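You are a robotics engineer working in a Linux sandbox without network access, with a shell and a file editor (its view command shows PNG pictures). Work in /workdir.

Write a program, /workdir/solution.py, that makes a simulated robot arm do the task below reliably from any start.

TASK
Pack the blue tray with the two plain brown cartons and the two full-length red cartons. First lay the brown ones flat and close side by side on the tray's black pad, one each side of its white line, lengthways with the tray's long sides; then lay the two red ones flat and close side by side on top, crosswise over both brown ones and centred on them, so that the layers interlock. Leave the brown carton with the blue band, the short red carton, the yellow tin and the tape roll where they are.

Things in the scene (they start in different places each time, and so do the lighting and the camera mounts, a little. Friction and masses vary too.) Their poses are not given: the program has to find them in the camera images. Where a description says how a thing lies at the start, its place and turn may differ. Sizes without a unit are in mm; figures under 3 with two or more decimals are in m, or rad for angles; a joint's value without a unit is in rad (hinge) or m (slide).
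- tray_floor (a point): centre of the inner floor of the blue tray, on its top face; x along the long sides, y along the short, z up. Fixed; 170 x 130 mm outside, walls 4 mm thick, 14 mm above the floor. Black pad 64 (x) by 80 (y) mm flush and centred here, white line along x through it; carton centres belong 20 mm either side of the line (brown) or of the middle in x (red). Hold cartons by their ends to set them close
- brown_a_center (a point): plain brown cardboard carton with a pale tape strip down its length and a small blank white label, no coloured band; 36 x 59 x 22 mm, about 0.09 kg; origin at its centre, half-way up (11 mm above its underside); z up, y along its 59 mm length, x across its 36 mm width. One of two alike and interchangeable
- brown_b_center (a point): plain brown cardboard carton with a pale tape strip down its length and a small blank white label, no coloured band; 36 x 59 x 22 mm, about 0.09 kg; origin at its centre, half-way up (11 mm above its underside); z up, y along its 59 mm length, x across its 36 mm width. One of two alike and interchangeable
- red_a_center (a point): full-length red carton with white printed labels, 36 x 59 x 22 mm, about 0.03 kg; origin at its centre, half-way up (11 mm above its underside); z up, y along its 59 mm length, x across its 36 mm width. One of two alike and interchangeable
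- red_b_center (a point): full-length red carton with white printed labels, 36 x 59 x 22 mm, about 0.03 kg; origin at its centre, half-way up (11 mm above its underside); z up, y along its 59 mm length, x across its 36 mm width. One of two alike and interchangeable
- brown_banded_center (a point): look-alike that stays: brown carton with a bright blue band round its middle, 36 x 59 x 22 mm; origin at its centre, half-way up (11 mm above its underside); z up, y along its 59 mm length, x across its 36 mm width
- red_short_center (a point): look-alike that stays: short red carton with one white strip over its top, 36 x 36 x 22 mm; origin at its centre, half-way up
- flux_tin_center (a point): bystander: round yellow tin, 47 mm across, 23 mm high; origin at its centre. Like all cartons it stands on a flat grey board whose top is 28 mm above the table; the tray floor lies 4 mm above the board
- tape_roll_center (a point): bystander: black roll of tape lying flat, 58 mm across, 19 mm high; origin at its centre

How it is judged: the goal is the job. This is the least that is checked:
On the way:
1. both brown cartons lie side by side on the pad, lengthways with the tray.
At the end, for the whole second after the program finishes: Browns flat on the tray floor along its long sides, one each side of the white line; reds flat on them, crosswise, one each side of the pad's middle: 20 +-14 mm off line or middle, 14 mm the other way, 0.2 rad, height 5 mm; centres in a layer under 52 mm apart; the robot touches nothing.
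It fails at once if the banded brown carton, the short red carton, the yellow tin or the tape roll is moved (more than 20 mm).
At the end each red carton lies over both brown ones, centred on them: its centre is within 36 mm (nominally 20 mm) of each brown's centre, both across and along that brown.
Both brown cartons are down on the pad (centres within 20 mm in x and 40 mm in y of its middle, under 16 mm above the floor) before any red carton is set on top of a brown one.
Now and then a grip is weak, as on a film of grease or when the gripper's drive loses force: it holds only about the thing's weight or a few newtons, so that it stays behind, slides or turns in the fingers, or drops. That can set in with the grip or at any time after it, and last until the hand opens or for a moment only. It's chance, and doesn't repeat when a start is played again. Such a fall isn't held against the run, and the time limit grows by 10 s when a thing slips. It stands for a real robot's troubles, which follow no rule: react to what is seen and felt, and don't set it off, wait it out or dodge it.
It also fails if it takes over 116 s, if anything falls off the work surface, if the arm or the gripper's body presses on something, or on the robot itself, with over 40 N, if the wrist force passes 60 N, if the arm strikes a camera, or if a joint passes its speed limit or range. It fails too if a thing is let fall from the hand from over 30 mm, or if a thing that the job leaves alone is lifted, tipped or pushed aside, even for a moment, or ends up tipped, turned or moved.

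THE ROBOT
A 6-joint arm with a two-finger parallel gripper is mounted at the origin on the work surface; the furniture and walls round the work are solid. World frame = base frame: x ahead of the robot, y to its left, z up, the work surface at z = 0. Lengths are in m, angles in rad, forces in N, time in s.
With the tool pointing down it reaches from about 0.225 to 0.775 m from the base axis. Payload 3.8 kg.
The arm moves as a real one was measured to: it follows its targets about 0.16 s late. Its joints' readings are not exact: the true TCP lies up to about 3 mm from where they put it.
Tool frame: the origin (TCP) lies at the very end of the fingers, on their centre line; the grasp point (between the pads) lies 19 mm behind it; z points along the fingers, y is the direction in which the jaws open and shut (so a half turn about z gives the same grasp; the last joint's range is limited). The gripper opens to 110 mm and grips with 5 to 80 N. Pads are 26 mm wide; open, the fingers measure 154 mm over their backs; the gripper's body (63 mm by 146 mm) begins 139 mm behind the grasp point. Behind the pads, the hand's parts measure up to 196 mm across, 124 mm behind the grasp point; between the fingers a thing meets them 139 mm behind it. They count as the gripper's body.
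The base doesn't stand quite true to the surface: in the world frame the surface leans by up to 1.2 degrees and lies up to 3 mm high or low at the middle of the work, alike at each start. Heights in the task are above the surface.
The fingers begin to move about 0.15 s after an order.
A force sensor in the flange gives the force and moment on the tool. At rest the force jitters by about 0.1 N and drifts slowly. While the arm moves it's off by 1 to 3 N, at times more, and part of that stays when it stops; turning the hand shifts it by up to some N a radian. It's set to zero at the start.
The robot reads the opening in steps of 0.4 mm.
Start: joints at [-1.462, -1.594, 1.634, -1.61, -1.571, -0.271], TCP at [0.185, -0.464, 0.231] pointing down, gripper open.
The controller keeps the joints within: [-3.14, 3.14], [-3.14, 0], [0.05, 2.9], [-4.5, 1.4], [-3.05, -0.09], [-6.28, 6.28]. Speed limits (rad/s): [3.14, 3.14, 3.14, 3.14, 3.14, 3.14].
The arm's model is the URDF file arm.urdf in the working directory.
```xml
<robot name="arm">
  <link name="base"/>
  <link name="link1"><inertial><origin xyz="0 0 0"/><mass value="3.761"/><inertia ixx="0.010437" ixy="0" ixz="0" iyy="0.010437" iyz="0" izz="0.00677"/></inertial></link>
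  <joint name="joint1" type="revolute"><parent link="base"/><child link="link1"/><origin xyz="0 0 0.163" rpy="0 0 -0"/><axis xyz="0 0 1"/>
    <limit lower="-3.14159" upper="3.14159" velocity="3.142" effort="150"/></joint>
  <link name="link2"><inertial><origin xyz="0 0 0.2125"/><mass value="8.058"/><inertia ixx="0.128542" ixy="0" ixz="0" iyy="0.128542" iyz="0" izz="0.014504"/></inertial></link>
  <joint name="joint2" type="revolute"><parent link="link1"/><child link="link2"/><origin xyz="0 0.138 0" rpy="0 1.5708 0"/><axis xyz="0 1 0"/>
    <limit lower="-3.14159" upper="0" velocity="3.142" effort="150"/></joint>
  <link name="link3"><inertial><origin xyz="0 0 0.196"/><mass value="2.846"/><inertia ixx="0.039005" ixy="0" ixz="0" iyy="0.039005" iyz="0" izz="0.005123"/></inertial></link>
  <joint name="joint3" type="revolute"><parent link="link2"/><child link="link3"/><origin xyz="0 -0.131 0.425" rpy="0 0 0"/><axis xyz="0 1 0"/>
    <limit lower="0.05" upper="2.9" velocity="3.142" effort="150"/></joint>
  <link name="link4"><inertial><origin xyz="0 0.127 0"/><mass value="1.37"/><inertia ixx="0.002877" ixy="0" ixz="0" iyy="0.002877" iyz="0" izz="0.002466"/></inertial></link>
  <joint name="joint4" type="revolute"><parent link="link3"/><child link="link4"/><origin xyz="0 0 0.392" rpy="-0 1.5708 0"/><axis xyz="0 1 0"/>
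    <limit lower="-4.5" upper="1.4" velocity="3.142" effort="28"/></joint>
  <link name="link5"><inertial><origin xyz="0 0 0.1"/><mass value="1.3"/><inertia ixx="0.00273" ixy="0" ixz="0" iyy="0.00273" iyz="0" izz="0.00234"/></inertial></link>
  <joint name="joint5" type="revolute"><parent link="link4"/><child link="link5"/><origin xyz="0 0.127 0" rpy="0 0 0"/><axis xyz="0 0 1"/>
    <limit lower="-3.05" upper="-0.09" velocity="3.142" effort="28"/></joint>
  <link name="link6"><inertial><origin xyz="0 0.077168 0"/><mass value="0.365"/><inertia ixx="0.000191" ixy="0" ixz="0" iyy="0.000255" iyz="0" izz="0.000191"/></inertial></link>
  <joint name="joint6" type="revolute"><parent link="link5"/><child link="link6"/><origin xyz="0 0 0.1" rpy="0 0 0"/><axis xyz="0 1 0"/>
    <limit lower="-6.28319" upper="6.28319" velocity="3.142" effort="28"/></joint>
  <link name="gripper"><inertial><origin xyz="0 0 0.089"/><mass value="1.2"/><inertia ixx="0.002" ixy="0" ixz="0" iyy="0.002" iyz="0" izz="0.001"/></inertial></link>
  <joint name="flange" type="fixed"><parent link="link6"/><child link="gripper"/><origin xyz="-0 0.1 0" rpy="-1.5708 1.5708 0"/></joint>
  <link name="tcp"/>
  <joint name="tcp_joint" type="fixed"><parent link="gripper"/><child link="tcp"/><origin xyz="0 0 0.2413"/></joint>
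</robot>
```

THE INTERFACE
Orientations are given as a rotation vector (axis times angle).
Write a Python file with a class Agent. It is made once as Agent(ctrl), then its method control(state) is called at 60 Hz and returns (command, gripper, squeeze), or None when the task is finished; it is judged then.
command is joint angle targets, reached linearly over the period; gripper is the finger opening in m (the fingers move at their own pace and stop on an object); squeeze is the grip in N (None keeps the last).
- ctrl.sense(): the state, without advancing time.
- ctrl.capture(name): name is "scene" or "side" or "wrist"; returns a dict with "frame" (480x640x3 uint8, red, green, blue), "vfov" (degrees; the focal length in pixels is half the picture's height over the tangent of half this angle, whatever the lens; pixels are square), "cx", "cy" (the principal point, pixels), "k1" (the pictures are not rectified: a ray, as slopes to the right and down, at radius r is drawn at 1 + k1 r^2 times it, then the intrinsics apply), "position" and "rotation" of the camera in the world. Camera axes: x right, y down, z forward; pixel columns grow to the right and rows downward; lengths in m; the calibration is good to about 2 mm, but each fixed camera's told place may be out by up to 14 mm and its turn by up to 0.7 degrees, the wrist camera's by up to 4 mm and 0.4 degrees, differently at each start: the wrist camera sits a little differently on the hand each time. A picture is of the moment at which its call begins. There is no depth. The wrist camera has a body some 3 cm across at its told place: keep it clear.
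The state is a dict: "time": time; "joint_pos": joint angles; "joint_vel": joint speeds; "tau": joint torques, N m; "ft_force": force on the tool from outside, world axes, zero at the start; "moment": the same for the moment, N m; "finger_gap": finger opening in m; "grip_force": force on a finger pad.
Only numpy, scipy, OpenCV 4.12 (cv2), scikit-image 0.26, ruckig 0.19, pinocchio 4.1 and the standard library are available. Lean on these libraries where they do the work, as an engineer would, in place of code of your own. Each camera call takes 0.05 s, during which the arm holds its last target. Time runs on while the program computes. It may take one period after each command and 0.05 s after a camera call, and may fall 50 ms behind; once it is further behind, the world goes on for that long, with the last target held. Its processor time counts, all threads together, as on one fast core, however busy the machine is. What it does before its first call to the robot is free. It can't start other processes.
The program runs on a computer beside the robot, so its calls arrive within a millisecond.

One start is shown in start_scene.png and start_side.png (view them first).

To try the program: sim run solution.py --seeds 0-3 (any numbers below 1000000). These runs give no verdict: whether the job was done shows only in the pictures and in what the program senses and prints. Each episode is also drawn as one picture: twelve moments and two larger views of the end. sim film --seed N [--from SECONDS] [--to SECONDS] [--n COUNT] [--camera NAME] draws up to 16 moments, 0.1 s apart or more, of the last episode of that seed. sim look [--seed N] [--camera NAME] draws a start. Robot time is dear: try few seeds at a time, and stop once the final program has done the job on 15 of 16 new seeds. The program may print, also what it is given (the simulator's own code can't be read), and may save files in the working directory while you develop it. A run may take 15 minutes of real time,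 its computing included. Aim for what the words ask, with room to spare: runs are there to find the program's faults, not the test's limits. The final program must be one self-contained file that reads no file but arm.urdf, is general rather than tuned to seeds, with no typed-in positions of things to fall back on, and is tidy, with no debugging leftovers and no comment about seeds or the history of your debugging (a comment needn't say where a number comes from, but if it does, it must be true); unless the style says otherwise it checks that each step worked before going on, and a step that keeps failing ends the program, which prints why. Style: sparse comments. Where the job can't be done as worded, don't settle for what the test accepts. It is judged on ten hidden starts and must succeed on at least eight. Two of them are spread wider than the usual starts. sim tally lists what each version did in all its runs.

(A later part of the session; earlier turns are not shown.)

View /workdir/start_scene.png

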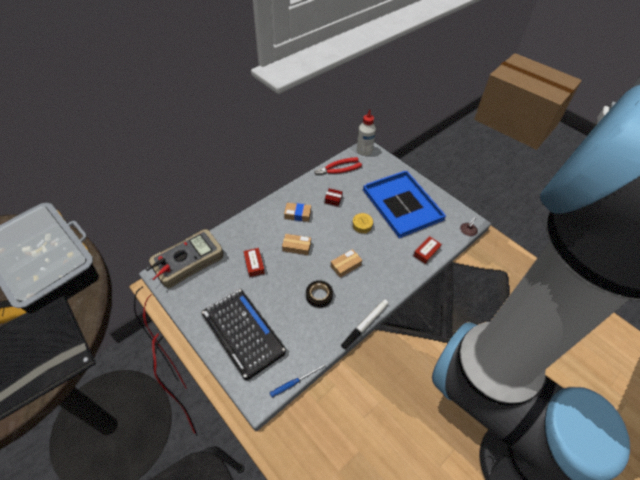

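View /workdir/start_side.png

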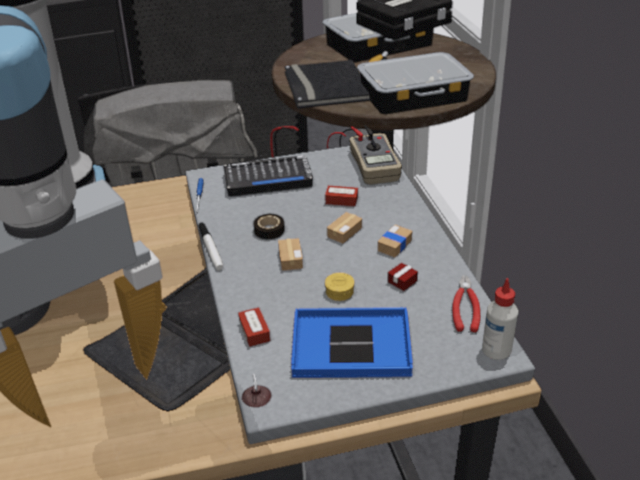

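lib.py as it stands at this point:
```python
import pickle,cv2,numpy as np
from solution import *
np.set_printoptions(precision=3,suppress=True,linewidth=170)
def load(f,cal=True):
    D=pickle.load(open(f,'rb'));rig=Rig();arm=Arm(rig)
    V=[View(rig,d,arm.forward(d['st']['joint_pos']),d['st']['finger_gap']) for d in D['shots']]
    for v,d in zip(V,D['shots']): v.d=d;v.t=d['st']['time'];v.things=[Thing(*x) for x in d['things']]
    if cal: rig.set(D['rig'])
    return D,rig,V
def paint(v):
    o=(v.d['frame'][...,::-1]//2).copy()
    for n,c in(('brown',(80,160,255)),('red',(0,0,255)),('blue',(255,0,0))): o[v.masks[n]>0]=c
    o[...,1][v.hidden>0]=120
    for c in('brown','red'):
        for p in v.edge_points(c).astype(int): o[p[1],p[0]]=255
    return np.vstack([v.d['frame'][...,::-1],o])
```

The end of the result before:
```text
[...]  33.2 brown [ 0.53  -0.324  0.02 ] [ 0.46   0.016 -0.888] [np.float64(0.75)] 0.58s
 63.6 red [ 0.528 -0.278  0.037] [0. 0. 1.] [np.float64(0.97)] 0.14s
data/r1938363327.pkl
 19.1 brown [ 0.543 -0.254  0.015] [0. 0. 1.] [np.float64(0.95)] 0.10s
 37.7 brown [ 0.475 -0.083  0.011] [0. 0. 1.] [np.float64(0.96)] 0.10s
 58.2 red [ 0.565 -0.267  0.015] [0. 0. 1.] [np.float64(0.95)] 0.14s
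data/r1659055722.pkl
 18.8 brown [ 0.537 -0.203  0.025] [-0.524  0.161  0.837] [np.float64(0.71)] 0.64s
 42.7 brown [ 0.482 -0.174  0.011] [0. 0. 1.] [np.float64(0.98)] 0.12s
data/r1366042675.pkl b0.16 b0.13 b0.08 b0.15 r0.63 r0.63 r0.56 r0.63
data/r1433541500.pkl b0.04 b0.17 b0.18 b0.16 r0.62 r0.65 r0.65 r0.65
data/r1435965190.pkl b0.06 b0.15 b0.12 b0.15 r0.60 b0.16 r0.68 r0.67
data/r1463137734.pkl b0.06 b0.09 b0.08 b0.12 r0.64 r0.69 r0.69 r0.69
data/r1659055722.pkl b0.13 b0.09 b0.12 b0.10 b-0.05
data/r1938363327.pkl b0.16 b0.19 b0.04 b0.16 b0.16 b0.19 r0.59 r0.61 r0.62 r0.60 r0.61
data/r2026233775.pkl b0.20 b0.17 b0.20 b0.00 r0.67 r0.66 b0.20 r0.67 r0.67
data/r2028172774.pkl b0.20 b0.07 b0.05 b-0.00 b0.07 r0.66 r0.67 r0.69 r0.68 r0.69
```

```bash
cd /workdir; python3 - <<'E'
from lib import *
import glob,solution
for f in sorted(glob.glob('data/r*.pkl')):
    D,rig,V=load(f)
    if abs(D['rig'][2])>.01: continue
    out=[]
    for v in V[8:]:
        if v.gap<.1 or abs((inv(rig.board)@v.hand)[2,3]-.1)>.004: continue
        c=min(v.things[:4],key=lambda c:np.linalg.norm(c.centre[:2]-v.camera[:2,3]))
        if c.colour!='brown': continue
        def pal(o):
            p=[(x,y,.011*np.sign(c.pose[2,2])) for x in o for y in np.linspace(-.018,.018,9)];k=v.colours_at(v.project(apply(c.pose,p)));return np.median((k[:,1]+k[:,2])/(k[:,0]+.01))
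        out.append(c.colour[0]+'%.2f'%(pal((-.001,.001))-pal((-.013,.013))))
    print(f,*out)
D,rig,V=load('data/r2028172774.pkl');vs=[v for v in V if 28.9<v.t<31.2];print([v.t for v in vs])
T=vs[0].things;print([(t.colour,t.centre) for t in T])
c=min([t for t in T if t.colour=='brown'],key=lambda t:t.centre[2])
o=[t for t in T if t is not c]
for p in unexplained_patches(c,vs,o):
    pose,s=best_pose(c,[p],o,lambda t:0);print(p[0],vs.index(p[2]),len(p[3]),s,pose[:3,3],pose[2,:3])
cv2.imwrite('m.png',np.hstack([paint(v) for v in vs]))
E
```

View /workdir/m.png

```text
data/r1366042675.pkl b0.36 b0.26 b0.14 b0.31
data/r1433541500.pkl b0.07 b0.52 b0.52 b0.52
data/r1435965190.pkl b0.12 b0.32 b0.23 b0.30 b0.31
data/r1463137734.pkl b0.37 b0.35 b0.20 b0.43
data/r1659055722.pkl b0.22 b0.24 b0.25 b0.14 b-0.24
data/r1938363327.pkl b0.29 b0.38 b0.06 b0.28 b0.29 b0.48
data/r2026233775.pkl b0.46 b0.37 b0.48 b0.00 b0.46
data/r2028172774.pkl b0.50 b0.18 b0.15 b0.00 b0.18
[28.9667, 30.0167, 30.9]
[('brown', array([ 0.531, -0.279,  0.011])), ('brown', array([ 0.531, -0.258,  0.015])), ('red', array([0.458, 0.027, 0.011])), ('red', array([0.67 , 0.011, 0.011])), ('banded', array([ 0.608, -0.108,  0.011])), ('red', array([ 0.715, -0.1  ,  0.011]))]
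[ 0.395 -0.386] 0 25 0.24444442500939573 [ 0.392 -0.407  0.011] [0. 0. 1.]
[ 0.528 -0.324] 0 71 0.9151188443895557 [ 0.53  -0.325  0.02 ] [-0.462  0.068  0.884]
[ 0.662 -0.386] 1 59 0.139084639294211 [ 0.613 -0.342  0.106] [ 0.713 -0.519  0.471]
[ 0.531 -0.324] 1 71 0.8630860874276435 [ 0.513 -0.3    0.13 ] [-0.05   0.994 -0.1  ]
[ 0.53  -0.324] 2 66 0.9750580316115854 [ 0.529 -0.325  0.019] [-0.227  0.059  0.972]
[ 0.34 -0.29] 2 36 0.6632549003543078 [ 0.397 -0.248  0.151] [-0.143 -0.469  0.872]
```

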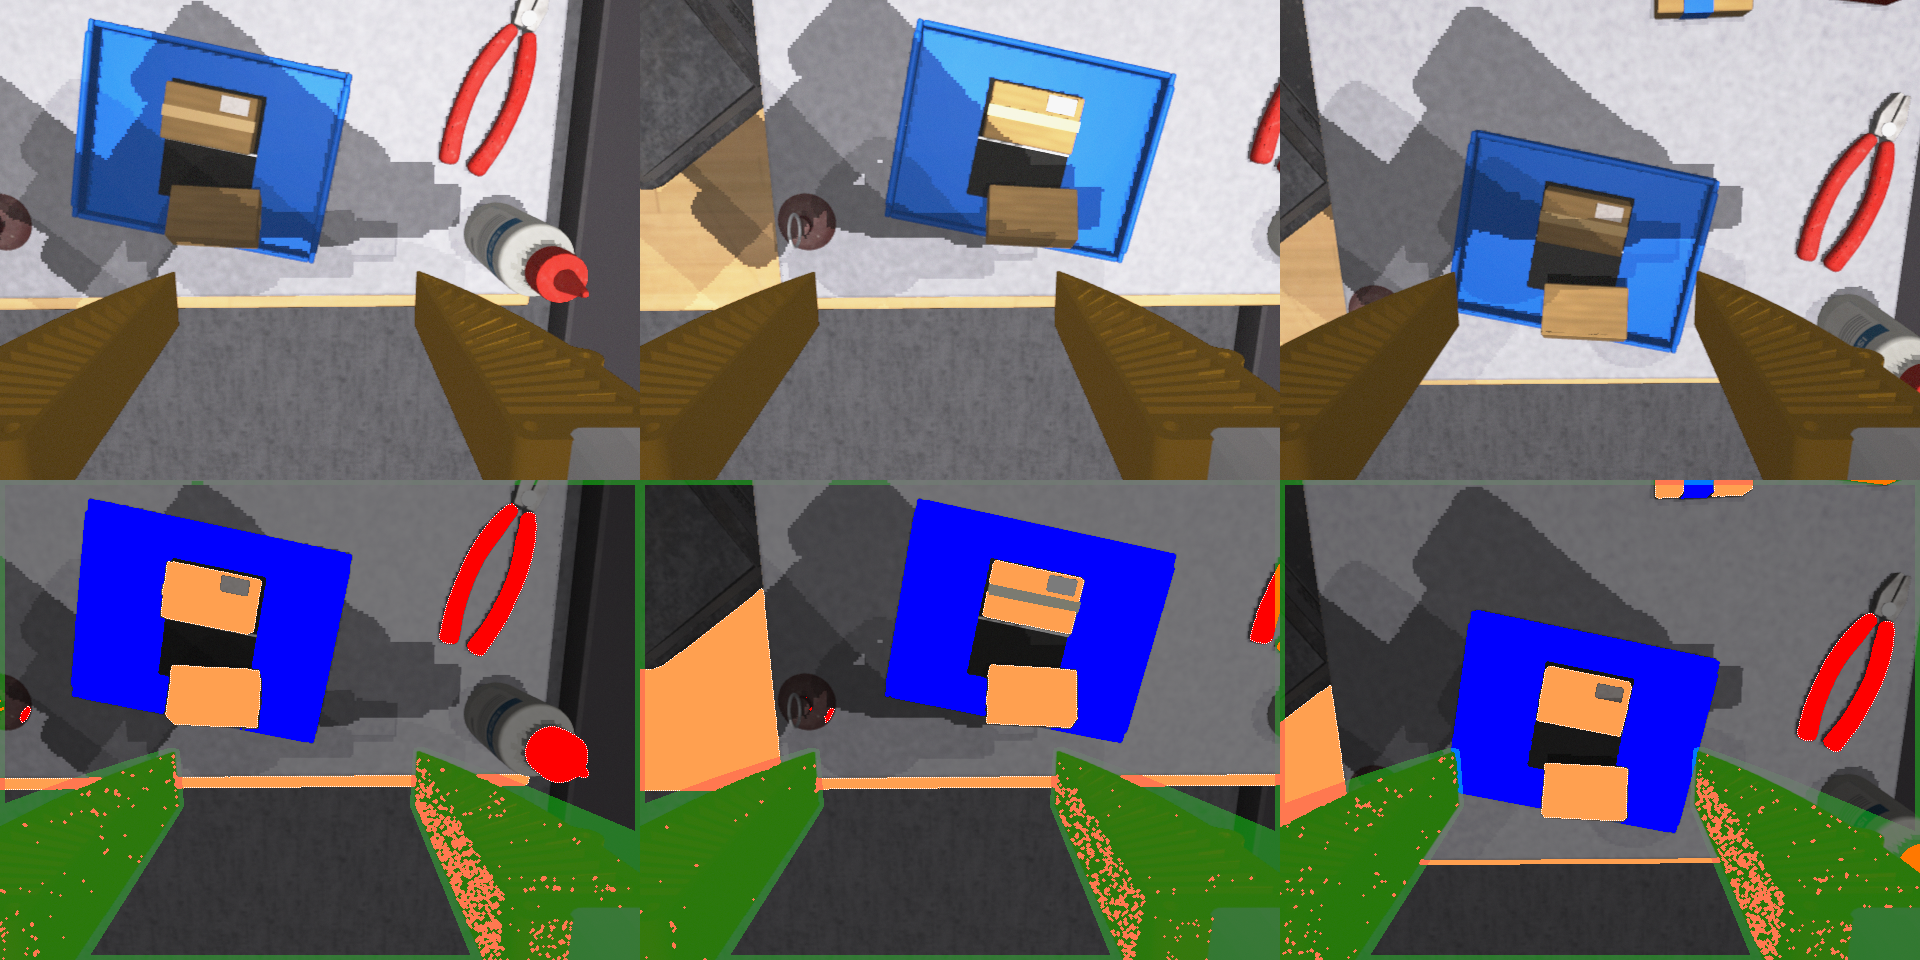

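```bash
cd /workdir; python3 - <<'E'
import pickle,glob,cv2,numpy as np
from scipy.spatial.transform import Rotation as R
from scipy.optimize import least_squares
L,_=pickle.load(open(sorted(glob.glob('data/p*.pkl'))[0],'rb'))
cv2.imwrite('m.png',np.hstack([cv2.resize(d['frame'][...,::-1],None,fx=1.5,fy=1.5) for d in L[:2]]))
def ray(d,uv):
    f=240/np.tan(np.radians(d['vfov']/2));x=(np.array(uv)-[d['cx'],d['cy']])/f;y=x.copy()
    for _ in range(10): y=x/(1+d['k1']*y@y)
    return d['position'],R.from_rotvec(d['rotation']).apply([*y,1])
pickle.dump(L[:2],open('fixed.pkl','wb'))
from lib import *
D,rig,V=load('data/r2028172774.pkl')
v=[v for v in V if 28.9<v.t<29][0]
for z in(.11,.12,.13,.14): print(z,v.back_project([586,294],z),v.back_project([492,228],0.005))
E
```

View /workdir/m.png

```text
0.11 [[ 0.74  -0.349  0.11 ]] [[ 0.724 -0.338  0.005]]
0.12 [[ 0.734 -0.346  0.12 ]] [[ 0.724 -0.338  0.005]]
0.13 [[ 0.729 -0.342  0.13 ]] [[ 0.724 -0.338  0.005]]
0.14 [[ 0.724 -0.338  0.14 ]] [[ 0.724 -0.338  0.005]]
```

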